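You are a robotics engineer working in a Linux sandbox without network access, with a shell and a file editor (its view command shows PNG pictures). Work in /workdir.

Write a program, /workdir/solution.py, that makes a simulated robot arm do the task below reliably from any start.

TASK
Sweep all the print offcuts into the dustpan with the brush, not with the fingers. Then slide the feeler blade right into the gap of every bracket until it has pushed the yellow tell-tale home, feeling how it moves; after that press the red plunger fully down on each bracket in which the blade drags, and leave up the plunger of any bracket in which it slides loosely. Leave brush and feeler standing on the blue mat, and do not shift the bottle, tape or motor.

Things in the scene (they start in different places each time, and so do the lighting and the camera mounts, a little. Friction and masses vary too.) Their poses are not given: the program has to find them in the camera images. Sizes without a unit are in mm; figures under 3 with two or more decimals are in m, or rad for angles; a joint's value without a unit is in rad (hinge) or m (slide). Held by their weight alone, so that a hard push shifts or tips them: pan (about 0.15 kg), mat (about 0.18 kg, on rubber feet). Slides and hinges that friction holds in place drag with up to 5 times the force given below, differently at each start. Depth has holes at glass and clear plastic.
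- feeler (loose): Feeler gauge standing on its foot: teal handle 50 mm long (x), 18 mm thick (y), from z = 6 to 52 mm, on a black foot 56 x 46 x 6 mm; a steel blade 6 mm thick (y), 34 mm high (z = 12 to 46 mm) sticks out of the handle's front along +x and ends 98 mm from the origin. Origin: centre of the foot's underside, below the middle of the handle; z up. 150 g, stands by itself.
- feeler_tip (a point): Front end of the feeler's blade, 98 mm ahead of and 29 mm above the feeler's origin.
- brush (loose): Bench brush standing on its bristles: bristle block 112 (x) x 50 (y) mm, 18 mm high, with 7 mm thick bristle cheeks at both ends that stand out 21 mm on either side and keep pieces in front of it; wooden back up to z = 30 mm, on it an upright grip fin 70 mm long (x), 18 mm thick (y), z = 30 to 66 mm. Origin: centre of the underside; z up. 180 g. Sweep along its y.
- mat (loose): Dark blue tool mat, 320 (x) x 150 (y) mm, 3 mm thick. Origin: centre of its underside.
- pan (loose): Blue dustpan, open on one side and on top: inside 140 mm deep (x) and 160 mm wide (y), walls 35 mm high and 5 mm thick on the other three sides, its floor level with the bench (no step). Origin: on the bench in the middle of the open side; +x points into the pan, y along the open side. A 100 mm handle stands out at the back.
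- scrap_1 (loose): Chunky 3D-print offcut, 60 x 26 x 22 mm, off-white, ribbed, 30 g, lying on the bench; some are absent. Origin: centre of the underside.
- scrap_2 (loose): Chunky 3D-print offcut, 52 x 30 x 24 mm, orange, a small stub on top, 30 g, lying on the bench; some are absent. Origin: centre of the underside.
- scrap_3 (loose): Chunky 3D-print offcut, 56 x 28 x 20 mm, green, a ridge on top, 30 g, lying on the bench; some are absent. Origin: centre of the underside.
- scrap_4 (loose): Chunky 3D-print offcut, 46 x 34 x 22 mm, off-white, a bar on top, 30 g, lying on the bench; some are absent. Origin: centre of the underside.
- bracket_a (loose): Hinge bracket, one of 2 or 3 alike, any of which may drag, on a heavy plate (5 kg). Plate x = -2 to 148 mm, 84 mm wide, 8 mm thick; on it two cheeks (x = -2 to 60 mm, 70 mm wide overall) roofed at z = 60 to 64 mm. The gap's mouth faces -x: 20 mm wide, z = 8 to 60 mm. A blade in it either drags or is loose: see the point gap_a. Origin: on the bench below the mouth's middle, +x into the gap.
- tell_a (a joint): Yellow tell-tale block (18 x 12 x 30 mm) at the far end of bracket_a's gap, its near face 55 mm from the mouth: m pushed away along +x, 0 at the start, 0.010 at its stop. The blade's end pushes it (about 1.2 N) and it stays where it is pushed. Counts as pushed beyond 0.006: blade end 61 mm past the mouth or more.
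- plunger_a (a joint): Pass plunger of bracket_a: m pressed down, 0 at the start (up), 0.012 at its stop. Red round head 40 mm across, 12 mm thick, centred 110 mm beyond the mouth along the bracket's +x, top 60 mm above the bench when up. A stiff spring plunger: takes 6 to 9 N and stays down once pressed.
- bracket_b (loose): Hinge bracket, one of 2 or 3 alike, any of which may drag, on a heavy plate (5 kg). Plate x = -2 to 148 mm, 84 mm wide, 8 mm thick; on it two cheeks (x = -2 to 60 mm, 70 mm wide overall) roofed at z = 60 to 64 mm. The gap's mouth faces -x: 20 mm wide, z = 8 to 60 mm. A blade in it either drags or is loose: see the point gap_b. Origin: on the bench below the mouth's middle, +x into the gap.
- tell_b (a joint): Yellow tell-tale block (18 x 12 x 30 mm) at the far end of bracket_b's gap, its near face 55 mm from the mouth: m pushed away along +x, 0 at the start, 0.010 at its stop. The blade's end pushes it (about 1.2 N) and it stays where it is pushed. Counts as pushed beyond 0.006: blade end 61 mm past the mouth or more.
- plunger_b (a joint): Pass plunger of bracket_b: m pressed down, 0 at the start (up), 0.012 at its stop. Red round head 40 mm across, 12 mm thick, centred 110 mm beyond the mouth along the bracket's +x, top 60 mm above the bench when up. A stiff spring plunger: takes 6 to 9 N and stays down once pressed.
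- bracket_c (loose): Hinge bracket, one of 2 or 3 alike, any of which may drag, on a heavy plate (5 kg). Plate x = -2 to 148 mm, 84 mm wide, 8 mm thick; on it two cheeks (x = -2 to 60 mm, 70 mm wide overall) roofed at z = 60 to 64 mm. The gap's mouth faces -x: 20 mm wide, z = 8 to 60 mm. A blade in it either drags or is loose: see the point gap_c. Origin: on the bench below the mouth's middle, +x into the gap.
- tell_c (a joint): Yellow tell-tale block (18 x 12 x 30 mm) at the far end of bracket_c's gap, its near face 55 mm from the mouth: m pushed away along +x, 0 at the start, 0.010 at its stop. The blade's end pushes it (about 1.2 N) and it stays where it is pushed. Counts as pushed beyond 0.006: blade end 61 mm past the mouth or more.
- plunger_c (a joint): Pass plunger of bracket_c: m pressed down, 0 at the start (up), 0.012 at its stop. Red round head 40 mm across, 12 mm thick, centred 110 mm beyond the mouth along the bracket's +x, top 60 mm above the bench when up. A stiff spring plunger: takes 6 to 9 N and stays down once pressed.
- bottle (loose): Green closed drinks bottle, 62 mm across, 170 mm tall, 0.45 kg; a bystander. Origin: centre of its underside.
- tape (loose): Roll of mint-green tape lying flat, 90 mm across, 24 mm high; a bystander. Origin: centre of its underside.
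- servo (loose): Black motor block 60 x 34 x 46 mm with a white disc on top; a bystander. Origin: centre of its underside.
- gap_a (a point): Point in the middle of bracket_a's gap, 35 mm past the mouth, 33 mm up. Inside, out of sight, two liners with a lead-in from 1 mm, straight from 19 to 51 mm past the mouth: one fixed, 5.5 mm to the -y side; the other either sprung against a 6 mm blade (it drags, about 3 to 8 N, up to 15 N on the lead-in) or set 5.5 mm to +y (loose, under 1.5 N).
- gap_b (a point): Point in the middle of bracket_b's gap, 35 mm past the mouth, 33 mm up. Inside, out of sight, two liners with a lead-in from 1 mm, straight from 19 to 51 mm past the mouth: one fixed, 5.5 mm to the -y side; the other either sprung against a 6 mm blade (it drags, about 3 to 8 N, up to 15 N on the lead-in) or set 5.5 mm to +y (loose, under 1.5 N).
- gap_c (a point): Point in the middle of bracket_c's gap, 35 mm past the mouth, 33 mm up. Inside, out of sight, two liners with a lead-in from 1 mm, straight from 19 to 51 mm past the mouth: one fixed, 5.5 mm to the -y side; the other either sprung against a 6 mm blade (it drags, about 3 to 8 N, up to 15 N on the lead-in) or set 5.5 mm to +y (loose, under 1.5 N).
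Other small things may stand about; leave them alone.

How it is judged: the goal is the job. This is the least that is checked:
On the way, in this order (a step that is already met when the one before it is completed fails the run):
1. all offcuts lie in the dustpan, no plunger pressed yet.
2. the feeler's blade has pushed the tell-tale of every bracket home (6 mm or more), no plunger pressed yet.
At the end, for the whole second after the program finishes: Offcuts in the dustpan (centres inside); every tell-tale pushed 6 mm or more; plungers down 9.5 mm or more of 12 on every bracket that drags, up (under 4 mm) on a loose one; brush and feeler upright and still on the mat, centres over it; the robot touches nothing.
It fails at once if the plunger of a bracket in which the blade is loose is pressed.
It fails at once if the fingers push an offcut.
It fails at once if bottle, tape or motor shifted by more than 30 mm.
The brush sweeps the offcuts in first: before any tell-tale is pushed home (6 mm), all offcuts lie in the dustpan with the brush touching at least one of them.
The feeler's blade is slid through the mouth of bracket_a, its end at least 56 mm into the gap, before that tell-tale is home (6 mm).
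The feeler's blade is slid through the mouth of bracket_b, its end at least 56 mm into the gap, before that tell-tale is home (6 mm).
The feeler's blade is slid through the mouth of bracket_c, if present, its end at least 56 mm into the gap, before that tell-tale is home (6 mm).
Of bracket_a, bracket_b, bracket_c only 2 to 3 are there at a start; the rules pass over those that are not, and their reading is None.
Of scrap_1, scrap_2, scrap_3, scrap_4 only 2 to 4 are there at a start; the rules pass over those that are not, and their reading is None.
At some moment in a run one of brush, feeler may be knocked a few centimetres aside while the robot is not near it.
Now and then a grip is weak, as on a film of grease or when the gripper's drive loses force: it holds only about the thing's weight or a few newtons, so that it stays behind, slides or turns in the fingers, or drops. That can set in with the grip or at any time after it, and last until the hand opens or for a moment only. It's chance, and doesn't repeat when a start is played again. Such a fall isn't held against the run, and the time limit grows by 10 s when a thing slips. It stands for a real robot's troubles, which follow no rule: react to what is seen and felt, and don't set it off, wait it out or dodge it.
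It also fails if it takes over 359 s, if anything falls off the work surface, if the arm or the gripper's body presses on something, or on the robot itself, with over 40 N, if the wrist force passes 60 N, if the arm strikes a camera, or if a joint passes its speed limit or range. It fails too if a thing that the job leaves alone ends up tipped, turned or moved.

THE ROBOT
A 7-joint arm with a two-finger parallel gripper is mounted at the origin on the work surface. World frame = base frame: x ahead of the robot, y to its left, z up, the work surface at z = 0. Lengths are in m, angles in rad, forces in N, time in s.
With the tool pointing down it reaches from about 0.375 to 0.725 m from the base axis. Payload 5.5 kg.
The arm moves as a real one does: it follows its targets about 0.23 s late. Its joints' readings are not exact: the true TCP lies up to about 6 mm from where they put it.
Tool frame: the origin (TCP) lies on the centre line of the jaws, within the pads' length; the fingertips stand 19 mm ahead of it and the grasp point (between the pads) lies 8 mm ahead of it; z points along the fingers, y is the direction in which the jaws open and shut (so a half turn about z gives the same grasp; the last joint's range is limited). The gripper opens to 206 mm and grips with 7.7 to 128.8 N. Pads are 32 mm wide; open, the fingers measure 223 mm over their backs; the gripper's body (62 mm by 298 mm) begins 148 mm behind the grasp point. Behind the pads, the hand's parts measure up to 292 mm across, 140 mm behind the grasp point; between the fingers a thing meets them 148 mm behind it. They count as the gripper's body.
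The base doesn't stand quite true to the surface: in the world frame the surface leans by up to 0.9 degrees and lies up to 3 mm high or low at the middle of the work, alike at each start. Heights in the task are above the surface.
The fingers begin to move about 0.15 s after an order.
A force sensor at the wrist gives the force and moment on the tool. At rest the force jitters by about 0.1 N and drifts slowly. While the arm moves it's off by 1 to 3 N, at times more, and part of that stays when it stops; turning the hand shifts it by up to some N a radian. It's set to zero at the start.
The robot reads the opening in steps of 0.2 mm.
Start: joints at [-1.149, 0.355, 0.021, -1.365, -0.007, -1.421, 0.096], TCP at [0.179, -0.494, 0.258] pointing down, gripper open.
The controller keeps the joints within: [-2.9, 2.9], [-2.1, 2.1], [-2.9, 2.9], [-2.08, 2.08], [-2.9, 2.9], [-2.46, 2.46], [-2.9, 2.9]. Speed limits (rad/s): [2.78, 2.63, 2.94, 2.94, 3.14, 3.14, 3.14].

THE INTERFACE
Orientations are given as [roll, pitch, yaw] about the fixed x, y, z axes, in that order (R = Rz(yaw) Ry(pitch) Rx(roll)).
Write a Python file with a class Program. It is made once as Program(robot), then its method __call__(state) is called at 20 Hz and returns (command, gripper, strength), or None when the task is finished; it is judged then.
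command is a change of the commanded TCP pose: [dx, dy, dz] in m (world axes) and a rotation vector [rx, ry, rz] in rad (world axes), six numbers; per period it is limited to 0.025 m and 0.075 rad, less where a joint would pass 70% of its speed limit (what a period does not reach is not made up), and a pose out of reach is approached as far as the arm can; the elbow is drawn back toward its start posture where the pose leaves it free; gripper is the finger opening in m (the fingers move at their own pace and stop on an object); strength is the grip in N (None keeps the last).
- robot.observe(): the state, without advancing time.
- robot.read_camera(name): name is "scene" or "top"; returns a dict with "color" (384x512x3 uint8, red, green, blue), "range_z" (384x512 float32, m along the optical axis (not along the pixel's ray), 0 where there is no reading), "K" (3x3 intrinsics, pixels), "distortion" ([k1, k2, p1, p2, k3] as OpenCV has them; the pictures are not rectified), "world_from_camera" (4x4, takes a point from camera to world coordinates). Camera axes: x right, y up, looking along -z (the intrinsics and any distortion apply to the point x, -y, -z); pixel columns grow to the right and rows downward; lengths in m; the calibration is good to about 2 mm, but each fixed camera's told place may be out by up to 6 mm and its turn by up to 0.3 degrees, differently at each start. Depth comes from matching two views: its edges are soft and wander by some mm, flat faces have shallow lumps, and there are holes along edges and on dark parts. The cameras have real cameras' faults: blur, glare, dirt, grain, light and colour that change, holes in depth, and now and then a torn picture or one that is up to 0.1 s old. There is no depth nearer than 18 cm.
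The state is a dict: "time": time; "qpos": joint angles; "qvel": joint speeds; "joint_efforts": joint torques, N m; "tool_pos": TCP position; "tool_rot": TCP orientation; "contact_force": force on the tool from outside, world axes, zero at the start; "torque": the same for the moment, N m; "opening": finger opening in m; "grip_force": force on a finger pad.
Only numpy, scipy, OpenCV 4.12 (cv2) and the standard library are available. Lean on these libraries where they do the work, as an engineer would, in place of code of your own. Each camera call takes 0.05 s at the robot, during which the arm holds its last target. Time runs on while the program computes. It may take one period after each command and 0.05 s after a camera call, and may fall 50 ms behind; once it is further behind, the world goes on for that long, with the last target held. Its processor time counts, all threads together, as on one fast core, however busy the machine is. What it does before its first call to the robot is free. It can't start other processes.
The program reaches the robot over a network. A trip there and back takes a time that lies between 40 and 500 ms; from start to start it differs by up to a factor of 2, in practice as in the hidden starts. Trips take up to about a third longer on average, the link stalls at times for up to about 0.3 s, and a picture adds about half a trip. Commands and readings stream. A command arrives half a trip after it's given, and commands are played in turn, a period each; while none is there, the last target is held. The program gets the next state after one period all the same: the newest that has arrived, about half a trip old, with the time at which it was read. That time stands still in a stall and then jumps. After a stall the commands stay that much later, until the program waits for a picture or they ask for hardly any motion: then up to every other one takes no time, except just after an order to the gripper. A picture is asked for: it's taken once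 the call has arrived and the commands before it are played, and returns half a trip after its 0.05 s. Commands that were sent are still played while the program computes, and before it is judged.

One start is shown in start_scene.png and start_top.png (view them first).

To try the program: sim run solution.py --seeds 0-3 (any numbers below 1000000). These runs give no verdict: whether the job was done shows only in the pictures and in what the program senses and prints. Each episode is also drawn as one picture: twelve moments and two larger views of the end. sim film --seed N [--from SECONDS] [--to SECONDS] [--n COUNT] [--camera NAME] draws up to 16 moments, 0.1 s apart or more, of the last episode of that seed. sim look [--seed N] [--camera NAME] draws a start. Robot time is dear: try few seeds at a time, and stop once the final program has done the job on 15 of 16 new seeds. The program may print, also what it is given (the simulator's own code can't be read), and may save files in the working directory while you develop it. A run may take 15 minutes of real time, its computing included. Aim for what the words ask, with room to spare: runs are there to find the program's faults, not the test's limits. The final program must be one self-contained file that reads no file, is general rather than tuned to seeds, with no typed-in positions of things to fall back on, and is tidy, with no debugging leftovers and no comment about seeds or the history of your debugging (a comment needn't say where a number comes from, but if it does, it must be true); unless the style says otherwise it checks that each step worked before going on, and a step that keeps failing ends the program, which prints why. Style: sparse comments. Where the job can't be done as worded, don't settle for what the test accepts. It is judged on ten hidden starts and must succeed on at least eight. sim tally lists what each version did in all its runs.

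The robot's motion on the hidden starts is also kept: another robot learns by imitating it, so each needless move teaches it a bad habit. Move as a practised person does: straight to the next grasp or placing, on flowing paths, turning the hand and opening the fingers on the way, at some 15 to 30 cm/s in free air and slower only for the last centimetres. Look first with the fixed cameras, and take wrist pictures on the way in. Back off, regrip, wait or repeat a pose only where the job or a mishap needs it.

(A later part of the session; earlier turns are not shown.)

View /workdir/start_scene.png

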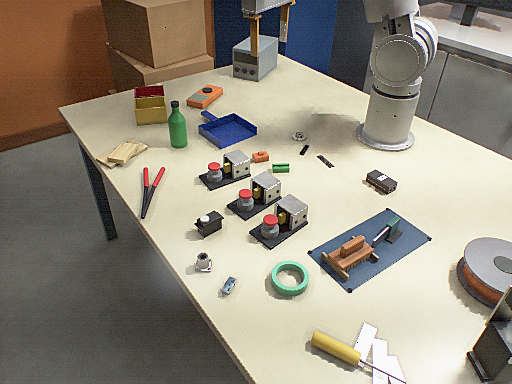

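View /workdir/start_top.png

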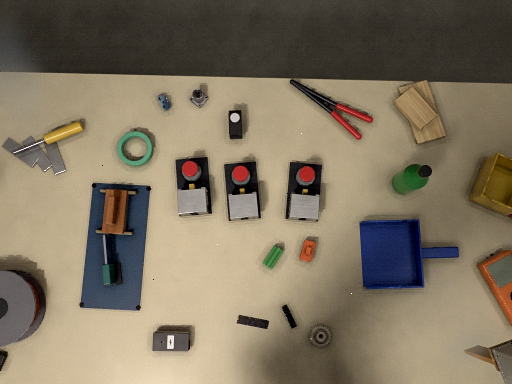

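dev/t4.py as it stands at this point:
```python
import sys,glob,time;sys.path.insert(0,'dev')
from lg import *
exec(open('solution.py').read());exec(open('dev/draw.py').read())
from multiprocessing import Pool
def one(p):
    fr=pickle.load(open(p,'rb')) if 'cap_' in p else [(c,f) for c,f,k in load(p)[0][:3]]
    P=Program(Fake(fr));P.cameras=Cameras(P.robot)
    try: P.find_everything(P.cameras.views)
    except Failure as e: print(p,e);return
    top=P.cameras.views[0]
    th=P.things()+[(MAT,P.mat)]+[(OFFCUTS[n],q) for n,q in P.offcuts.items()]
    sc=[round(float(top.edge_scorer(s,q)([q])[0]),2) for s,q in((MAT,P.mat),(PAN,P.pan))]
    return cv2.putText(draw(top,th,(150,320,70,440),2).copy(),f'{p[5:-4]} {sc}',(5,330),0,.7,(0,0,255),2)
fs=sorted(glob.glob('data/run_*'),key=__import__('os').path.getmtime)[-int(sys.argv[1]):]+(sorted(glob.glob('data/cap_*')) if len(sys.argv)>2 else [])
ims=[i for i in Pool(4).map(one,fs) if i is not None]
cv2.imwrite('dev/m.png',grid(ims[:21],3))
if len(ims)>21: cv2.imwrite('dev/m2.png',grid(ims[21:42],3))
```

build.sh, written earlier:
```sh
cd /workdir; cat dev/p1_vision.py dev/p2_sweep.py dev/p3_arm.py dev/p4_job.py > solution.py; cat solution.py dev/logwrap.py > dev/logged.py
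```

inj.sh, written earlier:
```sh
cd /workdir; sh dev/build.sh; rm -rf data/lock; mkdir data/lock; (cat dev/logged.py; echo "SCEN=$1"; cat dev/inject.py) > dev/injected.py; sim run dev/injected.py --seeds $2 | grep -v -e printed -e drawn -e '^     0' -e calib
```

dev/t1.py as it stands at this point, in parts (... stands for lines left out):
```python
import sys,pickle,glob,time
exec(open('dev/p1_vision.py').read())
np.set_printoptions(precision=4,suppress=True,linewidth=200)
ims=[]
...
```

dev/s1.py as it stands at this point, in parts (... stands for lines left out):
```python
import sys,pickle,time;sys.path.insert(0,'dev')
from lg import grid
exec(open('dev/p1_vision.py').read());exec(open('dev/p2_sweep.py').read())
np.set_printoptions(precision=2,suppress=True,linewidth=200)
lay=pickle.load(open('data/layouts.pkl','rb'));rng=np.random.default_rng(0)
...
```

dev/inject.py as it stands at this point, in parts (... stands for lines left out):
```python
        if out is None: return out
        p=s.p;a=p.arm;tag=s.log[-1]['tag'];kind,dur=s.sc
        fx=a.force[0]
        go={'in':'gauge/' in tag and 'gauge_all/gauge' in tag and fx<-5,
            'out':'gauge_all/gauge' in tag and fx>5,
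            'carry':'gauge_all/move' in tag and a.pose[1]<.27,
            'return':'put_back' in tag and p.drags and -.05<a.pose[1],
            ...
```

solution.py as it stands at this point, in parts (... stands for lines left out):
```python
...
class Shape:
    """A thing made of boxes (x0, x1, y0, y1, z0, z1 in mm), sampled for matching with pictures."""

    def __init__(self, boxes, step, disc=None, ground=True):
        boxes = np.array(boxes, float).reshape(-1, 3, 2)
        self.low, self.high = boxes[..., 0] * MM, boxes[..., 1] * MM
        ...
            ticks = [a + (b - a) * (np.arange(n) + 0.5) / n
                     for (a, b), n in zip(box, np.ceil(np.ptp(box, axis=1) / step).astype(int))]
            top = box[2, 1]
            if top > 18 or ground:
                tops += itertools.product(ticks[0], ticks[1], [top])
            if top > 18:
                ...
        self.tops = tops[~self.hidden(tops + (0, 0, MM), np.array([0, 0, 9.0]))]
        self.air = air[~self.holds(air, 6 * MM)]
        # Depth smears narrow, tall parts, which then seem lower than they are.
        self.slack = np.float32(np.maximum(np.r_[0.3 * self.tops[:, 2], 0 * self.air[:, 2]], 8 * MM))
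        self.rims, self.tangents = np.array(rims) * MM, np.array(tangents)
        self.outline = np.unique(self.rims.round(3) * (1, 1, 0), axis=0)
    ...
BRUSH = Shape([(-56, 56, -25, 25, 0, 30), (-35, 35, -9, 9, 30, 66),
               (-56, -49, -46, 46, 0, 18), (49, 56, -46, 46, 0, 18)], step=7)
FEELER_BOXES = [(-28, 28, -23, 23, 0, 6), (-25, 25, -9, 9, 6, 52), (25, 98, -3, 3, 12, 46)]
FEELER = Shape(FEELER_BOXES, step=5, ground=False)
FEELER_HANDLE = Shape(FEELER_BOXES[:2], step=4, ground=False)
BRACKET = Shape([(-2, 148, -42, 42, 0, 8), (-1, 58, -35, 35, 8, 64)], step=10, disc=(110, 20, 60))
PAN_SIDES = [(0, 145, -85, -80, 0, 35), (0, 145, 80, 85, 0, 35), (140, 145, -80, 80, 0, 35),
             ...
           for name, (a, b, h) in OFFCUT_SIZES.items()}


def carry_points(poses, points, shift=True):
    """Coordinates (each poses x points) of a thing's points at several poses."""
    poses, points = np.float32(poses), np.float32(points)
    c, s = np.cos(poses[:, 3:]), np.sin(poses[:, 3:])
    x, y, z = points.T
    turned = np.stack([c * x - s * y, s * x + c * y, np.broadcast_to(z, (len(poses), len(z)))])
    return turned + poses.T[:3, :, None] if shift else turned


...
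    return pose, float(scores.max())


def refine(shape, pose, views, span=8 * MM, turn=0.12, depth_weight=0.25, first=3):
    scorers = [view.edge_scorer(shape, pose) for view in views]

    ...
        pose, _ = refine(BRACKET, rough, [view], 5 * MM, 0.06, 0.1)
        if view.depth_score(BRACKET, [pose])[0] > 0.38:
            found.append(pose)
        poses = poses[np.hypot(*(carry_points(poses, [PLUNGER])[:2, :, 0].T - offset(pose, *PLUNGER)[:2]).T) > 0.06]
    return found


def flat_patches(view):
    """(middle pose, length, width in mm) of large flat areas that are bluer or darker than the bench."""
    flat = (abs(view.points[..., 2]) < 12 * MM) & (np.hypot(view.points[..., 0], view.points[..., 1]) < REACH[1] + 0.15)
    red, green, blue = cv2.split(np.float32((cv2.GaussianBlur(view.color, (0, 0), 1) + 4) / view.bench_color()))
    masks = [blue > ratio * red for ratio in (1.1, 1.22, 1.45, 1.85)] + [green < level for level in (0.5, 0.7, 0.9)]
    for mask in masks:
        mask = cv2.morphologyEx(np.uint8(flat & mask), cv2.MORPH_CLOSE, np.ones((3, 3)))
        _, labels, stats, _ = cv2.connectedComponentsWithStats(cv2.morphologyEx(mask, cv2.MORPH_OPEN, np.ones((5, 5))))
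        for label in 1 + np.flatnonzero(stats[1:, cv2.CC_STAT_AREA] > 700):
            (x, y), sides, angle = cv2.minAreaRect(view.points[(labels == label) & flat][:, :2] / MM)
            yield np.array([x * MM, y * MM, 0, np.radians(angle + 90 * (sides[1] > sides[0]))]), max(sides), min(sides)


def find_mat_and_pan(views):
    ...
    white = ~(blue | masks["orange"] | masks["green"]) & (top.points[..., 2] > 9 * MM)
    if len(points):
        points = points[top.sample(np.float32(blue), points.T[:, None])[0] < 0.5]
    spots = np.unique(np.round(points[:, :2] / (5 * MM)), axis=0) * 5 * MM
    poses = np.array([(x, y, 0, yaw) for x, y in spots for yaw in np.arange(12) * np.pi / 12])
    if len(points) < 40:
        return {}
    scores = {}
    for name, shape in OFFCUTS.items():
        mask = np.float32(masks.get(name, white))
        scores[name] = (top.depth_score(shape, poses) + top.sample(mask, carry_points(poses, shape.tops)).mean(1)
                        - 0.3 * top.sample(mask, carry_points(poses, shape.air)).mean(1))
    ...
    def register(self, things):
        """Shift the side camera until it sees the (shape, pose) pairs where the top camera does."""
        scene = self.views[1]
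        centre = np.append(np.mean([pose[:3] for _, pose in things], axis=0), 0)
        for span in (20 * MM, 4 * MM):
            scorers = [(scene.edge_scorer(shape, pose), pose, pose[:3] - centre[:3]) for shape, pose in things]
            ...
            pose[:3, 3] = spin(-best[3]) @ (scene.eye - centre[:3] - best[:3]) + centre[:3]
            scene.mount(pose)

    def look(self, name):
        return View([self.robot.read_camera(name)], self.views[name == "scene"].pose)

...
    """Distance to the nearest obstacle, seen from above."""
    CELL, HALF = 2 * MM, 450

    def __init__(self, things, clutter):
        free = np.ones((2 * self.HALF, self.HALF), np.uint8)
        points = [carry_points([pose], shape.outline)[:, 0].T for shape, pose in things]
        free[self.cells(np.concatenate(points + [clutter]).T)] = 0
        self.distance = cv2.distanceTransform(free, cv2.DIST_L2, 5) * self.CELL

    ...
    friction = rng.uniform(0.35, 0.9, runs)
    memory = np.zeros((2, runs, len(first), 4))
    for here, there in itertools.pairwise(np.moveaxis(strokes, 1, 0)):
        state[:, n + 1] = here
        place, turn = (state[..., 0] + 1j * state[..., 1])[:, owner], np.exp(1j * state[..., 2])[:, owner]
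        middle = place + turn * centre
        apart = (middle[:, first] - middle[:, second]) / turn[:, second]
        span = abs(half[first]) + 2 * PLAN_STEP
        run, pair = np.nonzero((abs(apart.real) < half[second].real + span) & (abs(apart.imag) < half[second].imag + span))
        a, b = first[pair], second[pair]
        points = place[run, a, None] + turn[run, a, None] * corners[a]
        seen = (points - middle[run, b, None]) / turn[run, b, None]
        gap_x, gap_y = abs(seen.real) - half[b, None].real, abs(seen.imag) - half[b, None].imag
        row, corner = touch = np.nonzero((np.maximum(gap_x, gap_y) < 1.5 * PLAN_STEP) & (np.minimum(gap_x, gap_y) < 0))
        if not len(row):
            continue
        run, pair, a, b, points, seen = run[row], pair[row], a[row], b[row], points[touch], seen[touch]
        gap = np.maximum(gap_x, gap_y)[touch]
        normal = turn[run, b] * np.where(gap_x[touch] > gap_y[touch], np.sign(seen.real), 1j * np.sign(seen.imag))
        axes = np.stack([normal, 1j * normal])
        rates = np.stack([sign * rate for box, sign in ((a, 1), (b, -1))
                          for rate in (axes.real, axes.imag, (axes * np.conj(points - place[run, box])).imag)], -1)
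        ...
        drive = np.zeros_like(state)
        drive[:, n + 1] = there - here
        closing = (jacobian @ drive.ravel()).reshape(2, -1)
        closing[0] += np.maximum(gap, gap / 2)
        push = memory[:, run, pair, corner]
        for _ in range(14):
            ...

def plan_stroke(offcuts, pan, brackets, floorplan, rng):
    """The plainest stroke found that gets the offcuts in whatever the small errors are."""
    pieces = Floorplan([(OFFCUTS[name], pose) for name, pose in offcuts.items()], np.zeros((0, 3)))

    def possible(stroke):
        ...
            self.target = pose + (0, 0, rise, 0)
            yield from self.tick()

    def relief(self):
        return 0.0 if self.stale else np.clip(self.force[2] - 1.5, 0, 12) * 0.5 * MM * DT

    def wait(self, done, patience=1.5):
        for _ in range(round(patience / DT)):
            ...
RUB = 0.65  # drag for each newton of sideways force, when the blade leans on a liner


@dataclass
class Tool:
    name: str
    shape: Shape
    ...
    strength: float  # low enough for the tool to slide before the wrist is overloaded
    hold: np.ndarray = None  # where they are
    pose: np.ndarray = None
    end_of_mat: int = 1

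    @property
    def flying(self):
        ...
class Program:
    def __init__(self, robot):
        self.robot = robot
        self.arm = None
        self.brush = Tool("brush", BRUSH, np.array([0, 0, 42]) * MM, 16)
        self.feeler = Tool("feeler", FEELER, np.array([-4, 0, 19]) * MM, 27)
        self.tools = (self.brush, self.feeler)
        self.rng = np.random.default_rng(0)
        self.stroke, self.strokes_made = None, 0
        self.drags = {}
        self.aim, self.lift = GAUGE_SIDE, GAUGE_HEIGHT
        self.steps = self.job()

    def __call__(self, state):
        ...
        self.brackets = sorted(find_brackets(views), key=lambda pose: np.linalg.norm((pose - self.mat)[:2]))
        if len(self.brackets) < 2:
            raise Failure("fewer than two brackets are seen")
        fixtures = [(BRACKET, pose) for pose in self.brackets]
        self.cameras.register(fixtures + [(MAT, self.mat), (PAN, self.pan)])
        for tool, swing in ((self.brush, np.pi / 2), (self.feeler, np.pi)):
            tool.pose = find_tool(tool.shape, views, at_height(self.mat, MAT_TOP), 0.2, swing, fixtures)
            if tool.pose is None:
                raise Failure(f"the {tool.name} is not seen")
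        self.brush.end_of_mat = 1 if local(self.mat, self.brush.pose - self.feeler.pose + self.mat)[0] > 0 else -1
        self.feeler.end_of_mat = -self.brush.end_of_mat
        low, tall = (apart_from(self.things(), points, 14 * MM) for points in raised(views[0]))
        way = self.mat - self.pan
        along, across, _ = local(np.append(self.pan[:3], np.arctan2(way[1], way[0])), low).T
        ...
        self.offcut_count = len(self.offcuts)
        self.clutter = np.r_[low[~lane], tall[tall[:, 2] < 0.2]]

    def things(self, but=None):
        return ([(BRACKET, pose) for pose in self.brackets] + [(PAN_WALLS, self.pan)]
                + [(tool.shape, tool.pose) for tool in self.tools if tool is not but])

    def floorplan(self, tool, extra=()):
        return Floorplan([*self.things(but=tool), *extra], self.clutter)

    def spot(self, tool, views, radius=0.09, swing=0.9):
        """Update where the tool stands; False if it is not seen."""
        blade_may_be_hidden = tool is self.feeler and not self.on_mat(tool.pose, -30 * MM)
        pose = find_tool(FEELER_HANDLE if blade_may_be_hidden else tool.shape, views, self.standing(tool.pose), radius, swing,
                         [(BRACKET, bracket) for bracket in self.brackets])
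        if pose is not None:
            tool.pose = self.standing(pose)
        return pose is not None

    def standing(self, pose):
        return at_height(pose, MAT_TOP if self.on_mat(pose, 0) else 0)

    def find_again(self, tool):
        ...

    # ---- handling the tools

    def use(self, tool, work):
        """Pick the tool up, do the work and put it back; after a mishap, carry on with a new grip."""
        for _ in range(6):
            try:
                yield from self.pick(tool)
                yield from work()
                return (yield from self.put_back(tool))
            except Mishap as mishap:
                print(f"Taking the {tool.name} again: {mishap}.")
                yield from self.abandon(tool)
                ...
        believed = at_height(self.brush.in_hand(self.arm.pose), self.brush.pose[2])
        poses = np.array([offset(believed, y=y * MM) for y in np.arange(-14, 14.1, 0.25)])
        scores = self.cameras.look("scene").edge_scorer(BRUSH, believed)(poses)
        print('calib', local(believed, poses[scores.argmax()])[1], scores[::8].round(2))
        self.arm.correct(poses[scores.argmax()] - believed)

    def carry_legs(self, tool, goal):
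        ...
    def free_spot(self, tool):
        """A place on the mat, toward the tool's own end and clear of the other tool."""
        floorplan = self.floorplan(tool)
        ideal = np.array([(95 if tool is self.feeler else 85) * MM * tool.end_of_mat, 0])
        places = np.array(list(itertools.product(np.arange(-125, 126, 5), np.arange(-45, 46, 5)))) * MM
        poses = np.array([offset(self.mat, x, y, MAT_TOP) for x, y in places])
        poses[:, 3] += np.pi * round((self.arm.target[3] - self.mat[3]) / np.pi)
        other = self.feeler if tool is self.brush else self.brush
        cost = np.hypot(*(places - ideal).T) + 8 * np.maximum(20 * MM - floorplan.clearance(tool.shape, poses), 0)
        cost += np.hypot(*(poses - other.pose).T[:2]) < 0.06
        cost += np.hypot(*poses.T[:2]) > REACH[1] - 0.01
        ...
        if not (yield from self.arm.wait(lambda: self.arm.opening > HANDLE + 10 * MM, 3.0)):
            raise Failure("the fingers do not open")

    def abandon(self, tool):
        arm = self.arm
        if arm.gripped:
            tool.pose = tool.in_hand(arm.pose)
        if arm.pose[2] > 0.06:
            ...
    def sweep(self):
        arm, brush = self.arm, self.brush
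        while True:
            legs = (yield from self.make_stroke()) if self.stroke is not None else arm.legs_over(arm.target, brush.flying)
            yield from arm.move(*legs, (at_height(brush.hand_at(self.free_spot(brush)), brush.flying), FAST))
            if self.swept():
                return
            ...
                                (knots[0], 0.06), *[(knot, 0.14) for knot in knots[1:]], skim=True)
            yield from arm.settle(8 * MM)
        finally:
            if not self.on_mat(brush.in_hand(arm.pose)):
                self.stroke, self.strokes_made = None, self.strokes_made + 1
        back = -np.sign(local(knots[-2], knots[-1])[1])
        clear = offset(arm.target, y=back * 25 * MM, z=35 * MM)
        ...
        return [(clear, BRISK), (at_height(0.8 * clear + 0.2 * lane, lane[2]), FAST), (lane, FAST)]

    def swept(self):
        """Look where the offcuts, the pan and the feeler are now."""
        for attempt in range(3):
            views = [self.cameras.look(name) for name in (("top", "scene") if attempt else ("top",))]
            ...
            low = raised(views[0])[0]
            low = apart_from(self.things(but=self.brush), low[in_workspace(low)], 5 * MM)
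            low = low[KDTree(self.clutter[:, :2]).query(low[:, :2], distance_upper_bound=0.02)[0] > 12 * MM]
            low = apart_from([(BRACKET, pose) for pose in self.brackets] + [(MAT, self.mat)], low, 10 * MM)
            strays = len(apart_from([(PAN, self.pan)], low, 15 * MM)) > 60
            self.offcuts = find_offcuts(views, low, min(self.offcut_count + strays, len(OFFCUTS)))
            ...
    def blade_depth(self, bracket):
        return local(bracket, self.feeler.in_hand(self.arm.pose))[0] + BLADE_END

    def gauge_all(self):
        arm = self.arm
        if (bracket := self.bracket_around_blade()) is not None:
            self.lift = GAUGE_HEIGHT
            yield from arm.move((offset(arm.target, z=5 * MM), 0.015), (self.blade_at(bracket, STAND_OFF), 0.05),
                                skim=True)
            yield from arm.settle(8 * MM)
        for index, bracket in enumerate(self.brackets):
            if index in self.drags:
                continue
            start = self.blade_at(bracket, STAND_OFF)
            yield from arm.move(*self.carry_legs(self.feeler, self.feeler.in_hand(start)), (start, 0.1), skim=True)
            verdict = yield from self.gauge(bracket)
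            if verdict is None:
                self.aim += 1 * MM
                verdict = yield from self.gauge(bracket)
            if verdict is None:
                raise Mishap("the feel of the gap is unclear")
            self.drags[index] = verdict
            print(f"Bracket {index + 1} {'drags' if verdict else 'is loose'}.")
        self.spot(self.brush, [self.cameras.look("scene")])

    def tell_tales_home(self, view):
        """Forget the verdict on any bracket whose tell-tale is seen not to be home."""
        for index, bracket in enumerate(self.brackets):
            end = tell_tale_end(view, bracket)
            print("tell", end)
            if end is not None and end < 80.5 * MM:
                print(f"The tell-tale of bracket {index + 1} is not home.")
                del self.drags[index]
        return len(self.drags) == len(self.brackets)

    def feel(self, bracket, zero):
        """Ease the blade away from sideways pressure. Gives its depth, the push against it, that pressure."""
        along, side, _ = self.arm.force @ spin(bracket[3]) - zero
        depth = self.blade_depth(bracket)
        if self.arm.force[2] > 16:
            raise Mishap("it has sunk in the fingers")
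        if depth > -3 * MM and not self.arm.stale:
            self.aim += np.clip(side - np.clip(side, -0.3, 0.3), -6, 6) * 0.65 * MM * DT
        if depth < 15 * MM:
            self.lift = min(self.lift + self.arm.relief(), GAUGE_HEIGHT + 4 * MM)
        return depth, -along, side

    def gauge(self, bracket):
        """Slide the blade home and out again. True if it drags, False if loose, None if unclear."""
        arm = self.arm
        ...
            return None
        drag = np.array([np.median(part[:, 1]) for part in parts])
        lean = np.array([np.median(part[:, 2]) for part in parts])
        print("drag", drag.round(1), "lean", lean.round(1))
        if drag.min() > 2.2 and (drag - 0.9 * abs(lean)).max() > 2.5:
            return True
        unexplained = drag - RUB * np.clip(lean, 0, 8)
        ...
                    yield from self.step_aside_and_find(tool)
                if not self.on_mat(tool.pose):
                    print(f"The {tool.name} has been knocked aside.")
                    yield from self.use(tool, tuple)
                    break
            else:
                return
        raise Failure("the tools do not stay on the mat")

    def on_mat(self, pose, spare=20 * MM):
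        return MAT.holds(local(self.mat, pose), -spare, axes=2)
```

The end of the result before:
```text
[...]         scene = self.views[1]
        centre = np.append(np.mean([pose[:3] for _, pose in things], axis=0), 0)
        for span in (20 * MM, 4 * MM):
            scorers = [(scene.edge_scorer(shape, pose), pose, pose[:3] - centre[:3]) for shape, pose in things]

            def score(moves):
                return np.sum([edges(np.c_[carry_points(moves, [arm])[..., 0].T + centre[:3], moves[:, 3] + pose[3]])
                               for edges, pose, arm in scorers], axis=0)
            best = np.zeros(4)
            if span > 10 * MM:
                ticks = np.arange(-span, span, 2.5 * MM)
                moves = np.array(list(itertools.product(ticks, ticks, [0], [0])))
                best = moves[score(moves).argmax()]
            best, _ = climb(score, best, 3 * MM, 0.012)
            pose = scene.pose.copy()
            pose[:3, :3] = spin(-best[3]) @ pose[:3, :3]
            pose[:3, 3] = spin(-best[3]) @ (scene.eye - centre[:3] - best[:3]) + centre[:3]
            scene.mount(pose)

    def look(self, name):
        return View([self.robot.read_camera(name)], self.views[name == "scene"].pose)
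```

```bash
cd /workdir; python3 - <<'E'
s=open('dev/p1_vision.py').read()
s=s.replace("def carry_points(poses, points, shift=True):","def carry_points(poses, points):").replace("return turned + poses.T[:3, :, None] if shift else turned","return turned + poses.T[:3, :, None]")
s=s.replace('"""Coordinates (each poses x points) of a thing\'s points at several poses."""','"""A thing\'s points at several poses, as an array of 3 x poses x points."""')
s=s.replace("disc=None, ground=True):","disc=None, low_tops=True):").replace("if top > 18 or ground:","if top > 18 or low_tops:").replace("ground=False","low_tops=False")
s=s.replace('''        self.slack = np.float32(np.maximum(np.r_[0.3 * self.tops[:, 2], 0 * self.air[:, 2]], 8 * MM))''','''        self.slack = np.float32(np.maximum(np.r_[0.3 * self.tops[:, 2], np.zeros(len(self.air))], 8 * MM))''')
s=s.replace("def refine(shape, pose, views, span=8 * MM, turn=0.12, depth_weight","def refine(shape, pose, views, span, turn, depth_weight")
s=s.replace('''        poses = poses[np.hypot(*(carry_points(poses, [PLUNGER])[:2, :, 0].T - offset(pose, *PLUNGER)[:2]).T) > 0.06]
''','''        heads = carry_points(poses, [PLUNGER])[..., 0].T
        poses = poses[np.linalg.norm(local(pose, heads) - PLUNGER, axis=1) > 0.06]
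''')
s=s.replace('''    flat = (abs(view.points[..., 2]) < 12 * MM) & (np.hypot(view.points[..., 0], view.points[..., 1]) < REACH[1] + 0.15)
''','''    x, y, z = cv2.split(view.points)
    flat = (abs(z) < 12 * MM) & (np.hypot(x, y) < REACH[1] + 0.15)
''').replace('''        _, labels, stats, _ = cv2.connectedComponentsWithStats(cv2.morphologyEx(mask, cv2.MORPH_OPEN, np.ones((5, 5))))
''','''        mask = cv2.morphologyEx(mask, cv2.MORPH_OPEN, np.ones((5, 5)))
        _, labels, stats, _ = cv2.connectedComponentsWithStats(mask)
''').replace('''            (x, y), sides, angle = cv2.minAreaRect(view.points[(labels == label) & flat][:, :2] / MM)
            yield np.array([x * MM, y * MM, 0, np.radians(angle + 90 * (sides[1] > sides[0]))]), max(sides), min(sides)
''','''            middle, sides, angle = cv2.minAreaRect(view.points[(labels == label) & flat][:, :2] / MM)
            yaw = np.radians(angle + 90 * (sides[1] > sides[0]))
            yield np.array([middle[0] * MM, middle[1] * MM, 0, yaw]), max(sides), min(sides)
''')
s=s.replace('''    spots = np.unique(np.round(points[:, :2] / (5 * MM)), axis=0) * 5 * MM
    poses = np.array([(x, y, 0, yaw) for x, y in spots for yaw in np.arange(12) * np.pi / 12])
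    if len(points) < 40:
        return {}
''','''    if len(points) < 40:
        return {}
    spots = np.unique(np.round(points[:, :2] / (5 * MM)), axis=0) * 5 * MM
    poses = np.array([(x, y, 0, yaw) for x, y in spots for yaw in np.arange(12) * np.pi / 12])
''')
a=s.index("        centre = np.append(np.mean([pose[:3]");b=s.index("    def look(self")
s=s[:a]+'''        centre = np.mean([pose[:3] for _, pose in things], axis=0)
        scorers = [(scene.edge_scorer(shape, pose), pose) for shape, pose in things]

        def score(moves):
            return sum(edges(np.c_[carry_points(moves, [pose[:3] - centre])[..., 0].T + centre, moves[:, 3] + pose[3]])
                       for edges, pose in scorers)
        ticks = np.arange(-25, 25.1, 2.5) * MM
        moves = np.array(list(itertools.product(ticks, ticks, [0], [0])))
        move = moves[score(moves).argmax()]
        for _ in range(2):
            move, _ = climb(score, move, 3 * MM, 0.012)
        pose = scene.pose.copy()
        pose[:3, :3] = spin(-move[3]) @ pose[:3, :3]
        pose[:3, 3] = local(move, scene.eye - centre) + centre
        scene.mount(pose)

'''+s[b:]
open('dev/p1_vision.py','w').write(s)

s=open('dev/p2_sweep.py').read()
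s=s.replace('''        run, pair = np.nonzero((abs(apart.real) < half[second].real + span) & (abs(apart.imag) < half[second].imag + span))
''','''        run, pair = np.nonzero(np.maximum(abs(apart.real) - half[second].real,
                                          abs(apart.imag) - half[second].imag) < span)
''')
s=s.replace('''        row, corner = touch = np.nonzero((np.maximum(gap_x, gap_y) < 1.5 * PLAN_STEP) & (np.minimum(gap_x, gap_y) < 0))
''','''        gap = np.maximum(gap_x, gap_y)
        row, corner = touch = np.nonzero((gap < 1.5 * PLAN_STEP) & (np.minimum(gap_x, gap_y) < 0))
''').replace('''        gap = np.maximum(gap_x, gap_y)[touch]
''','').replace("closing[0] += np.maximum(gap, gap / 2)","closing[0] += np.maximum(gap, gap / 2)[touch]")
s=s.replace("        state[:, n + 1] = here\n","        # Contacts: a corner of one box close to a face of another.\n        state[:, n + 1] = here\n")
s=s.replace("        axes = np.stack([normal","        # Normal and friction impulses by projected iteration, starting from the last step's.\n        axes = np.stack([normal")
s=s.replace("def __init__(self, things, clutter):","def __init__(self, things, clutter=()):").replace("np.concatenate(points + [clutter]).T","np.concatenate(points + [np.reshape(clutter, (-1, 3))]).T").replace(", np.zeros((0, 3)))",")")
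open('dev/p2_sweep.py','w').write(s)

s=open('dev/p3_arm.py').read()
s=s.replace('''    def relief(self):
''','''    def relief(self):
        """How far to rise in this period to take weight off whatever is underneath."""
''')
open('dev/p3_arm.py','w').write(s)

s=open('dev/p4_job.py').read()
s=s.replace("[0, 0, 42]","[0, 0, 44]").replace("[-4, 0, 19]","[-4, 0, 21]")
s=s.replace("        self.arm = None\n","        self.cameras = self.arm = None\n")
s=s.replace("        self.aim, self.lift = GAUGE_SIDE, GAUGE_HEIGHT\n","        self.entry = GAUGE_SIDE  # best guess at the blade's sideways place in the next gap\n        self.aim, self.lift = self.entry, GAUGE_HEIGHT\n")
s=s.replace('''        blade_may_be_hidden = tool is self.feeler and not self.on_mat(tool.pose, -30 * MM)
        pose = find_tool(FEELER_HANDLE if blade_may_be_hidden else tool.shape, views, self.standing(tool.pose), radius, swing,
                         [(BRACKET, bracket) for bracket in self.brackets])
''','''        blade_may_be_hidden = tool is self.feeler and not self.on_mat(tool.pose, -30 * MM)
        shape = FEELER_HANDLE if blade_may_be_hidden else tool.shape
        pose = find_tool(shape, views, self.standing(tool.pose), radius, swing, self.fixtures())
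''')
s=s.replace('''        fixtures = [(BRACKET, pose) for pose in self.brackets]
        self.cameras.register(fixtures +''','''        self.cameras.register(self.fixtures() +''').replace("0.2, swing, fixtures)","0.2, swing, self.fixtures())")
s=s.replace('''    def things(self, but=None):
        return ([(BRACKET, pose) for pose in self.brackets] + [(PAN_WALLS, self.pan)]
                + [(tool.shape, tool.pose) for tool in self.tools if tool is not but])
''','''    def fixtures(self):
        return [(BRACKET, pose) for pose in self.brackets]

    def things(self, but=None):
        tools = [(tool.shape, tool.pose) for tool in self.tools if tool is not but]
        return self.fixtures() + [(PAN_WALLS, self.pan)] + tools
''').replace("apart_from([(BRACKET, pose) for pose in self.brackets] + [(MAT","apart_from(self.fixtures() + [(MAT")
s=s.replace('''        self.brush.end_of_mat = 1 if local(self.mat, self.brush.pose - self.feeler.pose + self.mat)[0] > 0 else -1
        self.feeler.end_of_mat = -self.brush.end_of_mat
''','''        ahead = np.sign(local(self.mat, self.brush.pose)[0] - local(self.mat, self.feeler.pose)[0])
        self.brush.berth, self.feeler.berth = ahead * 85 * MM, -ahead * 95 * MM
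''').replace("    end_of_mat: int = 1\n","    berth: float = 0.0  # its place along the mat\n").replace('''        ideal = np.array([(95 if tool is self.feeler else 85) * MM * tool.end_of_mat, 0])
''','').replace("cost = np.hypot(*(places - ideal).T) + 8 * np.maximum(20 * MM - floorplan.clearance(tool.shape, poses), 0)","cost = np.hypot(*(places - (tool.berth, 0)).T)\n        cost += 8 * np.maximum(20 * MM - floorplan.clearance(tool.shape, poses), 0)")
s=s.replace("def use(self, tool, work):","def use(self, tool, work=None):").replace("                yield from work()\n","                if work:\n                    yield from work()\n").replace("self.use(tool, tuple)","self.use(tool)")
s=s.replace("        print('calib', local(believed, poses[scores.argmax()])[1], scores[::8].round(2))\n","").replace('            print("tell", end)\n','').replace('        print("drag", drag.round(1), "lean", lean.round(1))\n','')
s=s.replace('''    def abandon(self, tool):
''','''    def abandon(self, tool):
        """Stop going down or pushing on, and let go."""
''')
s=s.replace('''            legs = (yield from self.make_stroke()) if self.stroke is not None else arm.legs_over(arm.target, brush.flying)
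''','''            if self.stroke is None:
                legs = [(at_height(arm.target, brush.flying), BRISK)]
            else:
                legs = yield from self.make_stroke()
''')
s=s.replace('''        finally:
            if not self.on_mat(brush''','''        finally:
            # A brush that never left the mat has disturbed nothing, so its stroke is still good.
            if not self.on_mat(brush''')
s=s.replace('''        """Look where the offcuts, the pan and the feeler are now."""''','''        """Look where the offcuts, the pan and the feeler are now. True if all offcuts are in."""''')
a=s.index("    def gauge_all");b=s.index("    def tell_tales_home")
s=s[:a]+'''    def gauge_all(self):
        arm = self.arm
        self.aim, self.lift = self.entry, GAUGE_HEIGHT
        if (bracket := self.bracket_around_blade()) is not None:
            # Lift first: a foot dragged backwards along the bench digs in.
            yield from arm.move((offset(arm.target, z=5 * MM), 0.015), (self.blade_at(bracket, STAND_OFF), 0.05),
                                skim=True)
            yield from arm.settle(8 * MM)
        for index, bracket in enumerate(self.brackets):
            if index in self.drags:
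                continue
            start = self.blade_at(bracket, STAND_OFF)
            yield from arm.move(*self.carry_legs(self.feeler, self.feeler.in_hand(start)), (start, 0.1), skim=True)
            for _ in range(2):
                inward, zero = yield from self.slide_in(bracket)
                felt = local(bracket, self.feeler.in_hand(arm.pose))[1]
                outward = yield from self.slide_out(bracket, zero)
                verdict = judge_drag(inward, outward)
                self.aim = self.entry = felt + (1 * MM if verdict is None else 0)
                if verdict is not None:
                    break
            else:
                raise Mishap("the feel of the gap is unclear")
            self.drags[index] = verdict
            print(f"Bracket {index + 1} {'drags' if verdict else 'is loose'}.")
        self.spot(self.brush, [self.cameras.look("scene")])

'''+s[b:]
a=s.index("    def gauge(self");b=s.index("    def tidy")
s=s[:a]+'''    def slide_in(self, bracket):
        """Slide the blade in until the tell-tale's stop is felt. Gives the readings and the force's zero."""
        arm = self.arm
        free, readings = deque(maxlen=6), []
        goal, speed = STAND_OFF, 0.0
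        while True:
            if self.blade_depth(bracket) < -7 * MM or not free:
                free.append(arm.force @ spin(bracket[3]))
            zero = np.median(free, axis=0)
            depth, push, lean = self.feel(bracket, zero)
            readings.append((depth, push, lean))
            earlier = [p for d, p, _ in readings if d < depth - 1.5 * MM][-4:]
            # Early on, only a rise that the tell-tale's own friction can't account for is its stop.
            rise = 4 if depth > HOME_DEPTH - 4.5 * MM else 7.5
            if depth > HOME_DEPTH - 9 * MM and push > np.median(earlier) + rise:
                return np.array(readings), zero
            if push > np.interp(depth / MM, [-2, 4, 45, 55], [8, 22, 25, 32]):
                self.entry += np.clip(lean, -3, 3) * MM if depth < 8 * MM else 0
                arm.target = self.blade_at(bracket, depth - 8 * MM)
                yield from arm.move((self.blade_at(bracket, STAND_OFF), 0.06))
                yield from arm.settle(4 * MM)
                raise Mishap("the blade jammed")
            if depth > HOME_DEPTH + 8 * MM or goal > HOME_DEPTH + 20 * MM:
                raise Mishap("it gave way before the blade was home")
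            wanted = np.interp(goal / MM, [-12, -6, 6, 12, 53, 62], [40, 24, 24, 40, 40, 9]) * MM
            speed = 0.0 if arm.stale > 1 else min(wanted, speed + 0.25 * DT)
            goal += speed * DT
            arm.target = self.blade_at(bracket, goal)
            yield from arm.tick()

    def slide_out(self, bracket, zero):
        readings = []
        goal, speed = self.blade_depth(bracket), 0.02
        for _ in range(round(6 / DT)):
            speed = min(speed + 0.3 * DT, 0.055, 6 * (goal - STAND_OFF) + 0.01)
            goal = max(goal - speed * DT, STAND_OFF)
            self.arm.target = self.blade_at(bracket, goal)
            yield from self.arm.tick()
            depth, push, lean = self.feel(bracket, zero)
            readings.append((depth, -push, lean))
            if goal == STAND_OFF and depth < -4 * MM:
                break
        # Drag that outlasts the liners means the feeler has crept forward in the fingers.
        if depth > -4 * MM or sum(pull > abs(lean) + 2.5 for d, pull, lean in readings if d < 9 * MM) > 1:
            raise Mishap("the blade hung back in the gap")
        return np.array(readings)

    # ---- finishing

    def press(self, bracket):
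        """Push the plunger down with the shut fingers until its stop is felt."""
        arm = self.arm
        head = offset(bracket, *PLUNGER)
        above = offset(head, z=13 * MM)
        for arm.target in arm.path(arm.legs_over(head) + [(above, 0.12)]):
            if arm.target[2] > 0.08 and np.hypot(*(arm.target - self.feeler.pose)[:2]) > 0.03:
                arm.jaws = 0.0
            yield
        free, top = deque(maxlen=5), arm.pose[2]
        for _ in range(round(10 / DT)):
            height = arm.pose[2]
            if height > above[2] or not free:
                free.append(arm.force[2])
            load = arm.force[2] - np.median(free)
            touching = load > 3.5
            top = top if touching else height
            home = load > 11.5 and top - height > PLUNGER_TRAVEL - 1.5 * MM
            if home or load > 25 or height < head[2] - 24 * MM:
                break
            # The target runs ahead of the readings, so it slows down by its own distance to the stop.
            speed = np.clip((arm.target[2] - top + PLUNGER_TRAVEL - 1.2 * MM) / 0.25, 0, 14 * MM)
            if touching and not arm.stale:
                speed = max(speed, 2.5 * MM)
            arm.target = offset(arm.target, z=-speed * DT)
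            yield
        arm.target = at_height(arm.target, arm.pose[2] + 2 * MM)
        if not home:
            yield from arm.move((at_height(arm.target, TRAVEL_HEIGHT), BRISK))
            raise Failure("a plunger does not go down to its stop")

'''+s[b:]
s=s.replace('''@dataclass
class Tool''','''def judge_drag(inward, outward):
    """From (depth, drag, lean) readings both ways: True if the blade drags, False if loose, None if unclear."""
    straight = [run[(run[:, 0] > 26 * MM) & (run[:, 0] < 49 * MM)] for run in (inward, outward)]
    if min(map(len, straight)) < 2:
        return None
    _, drag, lean = np.transpose([np.median(run, axis=0) for run in straight])
    if drag.min() > 2.2 and (drag - 0.9 * abs(lean)).max() > 2.5:
        return True
    unexplained = drag - RUB * np.clip(lean, 0, 8)
    return False if unexplained.mean() < 1.4 and unexplained.max() < 2.0 else None


@dataclass
class Tool''')
s=s.replace('''Gives its depth, the push against it, that pressure."""
        along, side, _''','''Gives its depth, the push against it and its lean."""
        along, lean, _''').replace("np.clip(side - np.clip(side, -0.3, 0.3), -6, 6)","np.clip(lean - np.clip(lean, -0.3, 0.3), -6, 6)").replace("return depth, -along, side","return depth, -along, lean")
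a=s.index("    def on_mat");om=s[a:];s=s[:a].rstrip()+"\n"
s=s.replace("    def standing(self",om+"\n    def standing(self")
open('dev/p4_job.py','w').write(s)
E
cat >> dev/logwrap.py <<'E'
_jd=judge_drag;_tt=tell_tale_end
def judge_drag(a,b):
    r=[np.median(x[(x[:,0]>.026)&(x[:,0]<.049)],axis=0)[1:].round(1).tolist() for x in(a,b)];v=_jd(a,b)
    print('  in/out',r,'stop',(a[-1,:2]*(1e3,1)).round(1),v);return v
def tell_tale_end(v,b):
    e=_tt(v,b);print('  tell',e and round(e*1e3,1));return e
E
sed -i "s/'gauge\/' in tag and 'gauge_all\/gauge' in tag/'slide_in' in tag/; s/'gauge_all\/gauge' in tag/'slide_out' in tag/" dev/inject.py
sh dev/build.sh; awk 'length>120{print FNR": "length}' solution.py; wc -l solution.py; python3 dev/t4.py 21 && sh dev/inj.sh "[('out',.8),('out',.3),('out',.15),('in',1.2),('in',.2),('carry',.3),('return',.3),('fly',.1)]" 42-49
```

```text
1222 solution.py
seed 42: ran (66.75 s, 0.74 s of it while the program computed)
  peaks (forces smoothed over 0.04 s; joint_speed as a share of its limit): {'wrist_N': 27.85, 'joint_speed': 0.27}
    SCENARIO ('out', 0.3)
    log 62946296
    inject at 27.275
    Taking the feeler again: the blade hung back in the gap.
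      in/out [[9.5, -1.6], [13.5, 3.7]] stop [66.6 16.7] True
    Bracket 1 drags.
      in/out [[9.7, -0.7], [13.7, 4.4]] stop [66.2 18. ] True
    Bracket 2 drags.
      tell 83.0
      tell 82.5
    Done.
seed 43: ran (66.13 s, 0.74 s of it while the program computed)
  peaks (forces smoothed over 0.04 s; joint_speed as a share of its limit): {'wrist_N': 28.27, 'joint_speed': 0.3}
    SCENARIO ('out', 0.8)
    log 75879036
    inject at 26.4583
      in/out [[7.6, -4.5], [7.5, 2.1]] stop [65. 19.] True
    Bracket 1 drags.
    Taking the feeler again: it slipped in the fingers.
      in/out [[2.2, 4.5], [0.0, 0.8]] stop [65.   6.7] False
    Bracket 2 is loose.
      in/out [[9.5, -1.8], [12.6, 4.8]] stop [65.  20.1] True
    Bracket 3 drags.
      tell 84.0
      tell 83.5
      tell 84.0
    Done.
seed 44: ran (69.9 s, 0.71 s of it while the program computed)
  peaks (forces smoothed over 0.04 s; joint_speed as a share of its limit): {'wrist_N': 32.43, 'joint_speed': 0.3}
    SCENARIO ('out', 0.15)
    log 85058325
    inject at 25.3167
      in/out [[8.4, -2.0], [12.1, 2.9]] stop [61.2 17.7] True
    Bracket 1 drags.
    Taking the feeler again: the blade jammed.
      in/out [[1.8, 4.0], [0.4, 0.4]] stop [65.7  5.3] False
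    Bracket 2 is loose.
      in/out [[6.9, -6.2], [11.9, 4.6]] stop [66.3 19.9] True
    Bracket 3 drags.
      tell 83.5
      tell 83.0
      tell 83.5
    Done.
seed 45: ran (57.93 s, 1.12 s of it while the program computed)
  peaks (forces smoothed over 0.04 s; joint_speed as a share of its limit): {'wrist_N': 28.21, 'joint_speed': 0.27}
    SCENARIO ('in', 1.2)
    log 96055088
    inject at 24.3083
    Taking the feeler again: it has sunk in the fingers.
      in/out [[12.3, 2.7], [13.5, 2.1]] stop [67.9 20.7] True
    Bracket 1 drags.
      in/out [[0.2, 0.1], [2.2, 2.5]] stop [66.5  6.8] False
    Bracket 2 is loose.
      tell 84.0
      tell 83.5
    Done.
seed 46: ran (79.31 s, 0.57 s of it while the program computed)
  peaks (forces smoothed over 0.04 s; joint_speed as a share of its limit): {'wrist_N': 29.86, 'joint_speed': 0.27}
    SCENARIO ('in', 0.2)
    log 57246376
    inject at 24.125
    Taking the feeler again: it gave way before the blade was home.
      in/out [[11.8, 1.3], [15.0, 3.1]] stop [67. 16.] True
    Bracket 1 drags.
      in/out [[10.9, -1.7], [16.6, 4.3]] stop [65.3 18.8] True
    Bracket 2 drags.
      in/out [[12.6, -1.2], [16.6, 5.9]] stop [64.4 22. ] True
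    Bracket 3 drags.
      tell 84.0
      tell 83.0
      tell 82.5
    Done.
seed 47: ran (46.87 s, 0.78 s of it while the program computed)
  peaks (forces smoothed over 0.04 s; joint_speed as a share of its limit): {'wrist_N': 44.32, 'joint_speed': 0.31}
    SCENARIO ('carry', 0.3)
    log 48287537
    inject at 21.625
    Taking the feeler again: it ran into something.
      in/out [[1.8, 3.9], [0.9, 0.2]] stop [66.3  6.8] False
    Bracket 1 is loose.
      in/out [[-0.4, 0.7], [0.6, 0.4]] stop [66.2 10.7] False
    Bracket 2 is loose.
      tell 83.5
      tell 84.0
    Done.
seed 48: ran (63.76 s, 0.71 s of it while the program computed)
  peaks (forces smoothed over 0.04 s; joint_speed as a share of its limit): {'wrist_N': 34.26, 'joint_speed': 0.3}
    SCENARIO ('return', 0.3)
    log 89237692
      in/out [[11.3, -0.1], [13.5, 2.8]] stop [65.7 19.3] True
    Bracket 1 drags.
      in/out [[11.7, 0.0], [14.4, 2.3]] stop [65.5 20.5] True
    Bracket 2 drags.
      in/out [[12.1, 0.5], [15.7, 5.9]] stop [65.3 19.5] True
    Bracket 3 drags.
    inject at 41.9167
      tell 83.5
      tell 83.5
      tell 84.0
    Done.
seed 49: ran (65.18 s, 1.18 s of it while the program computed)
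  peaks (forces smoothed over 0.04 s; joint_speed as a share of its limit): {'wrist_N': 29.43, 'joint_speed': 0.29}
    SCENARIO ('fly', 0.1)
    log 71159558
    inject at 8.95
    Taking the brush again: it slipped in the fingers.
      in/out [[7.1, -4.6], [9.6, 3.9]] stop [63.4 17.6] True
    Bracket 1 drags.
      in/out [[8.0, -1.3], [11.3, 3.9]] stop [64.3 18.1] True
    Bracket 2 drags.
      tell 83.0
      tell 83.0
    Done.
8 run
```

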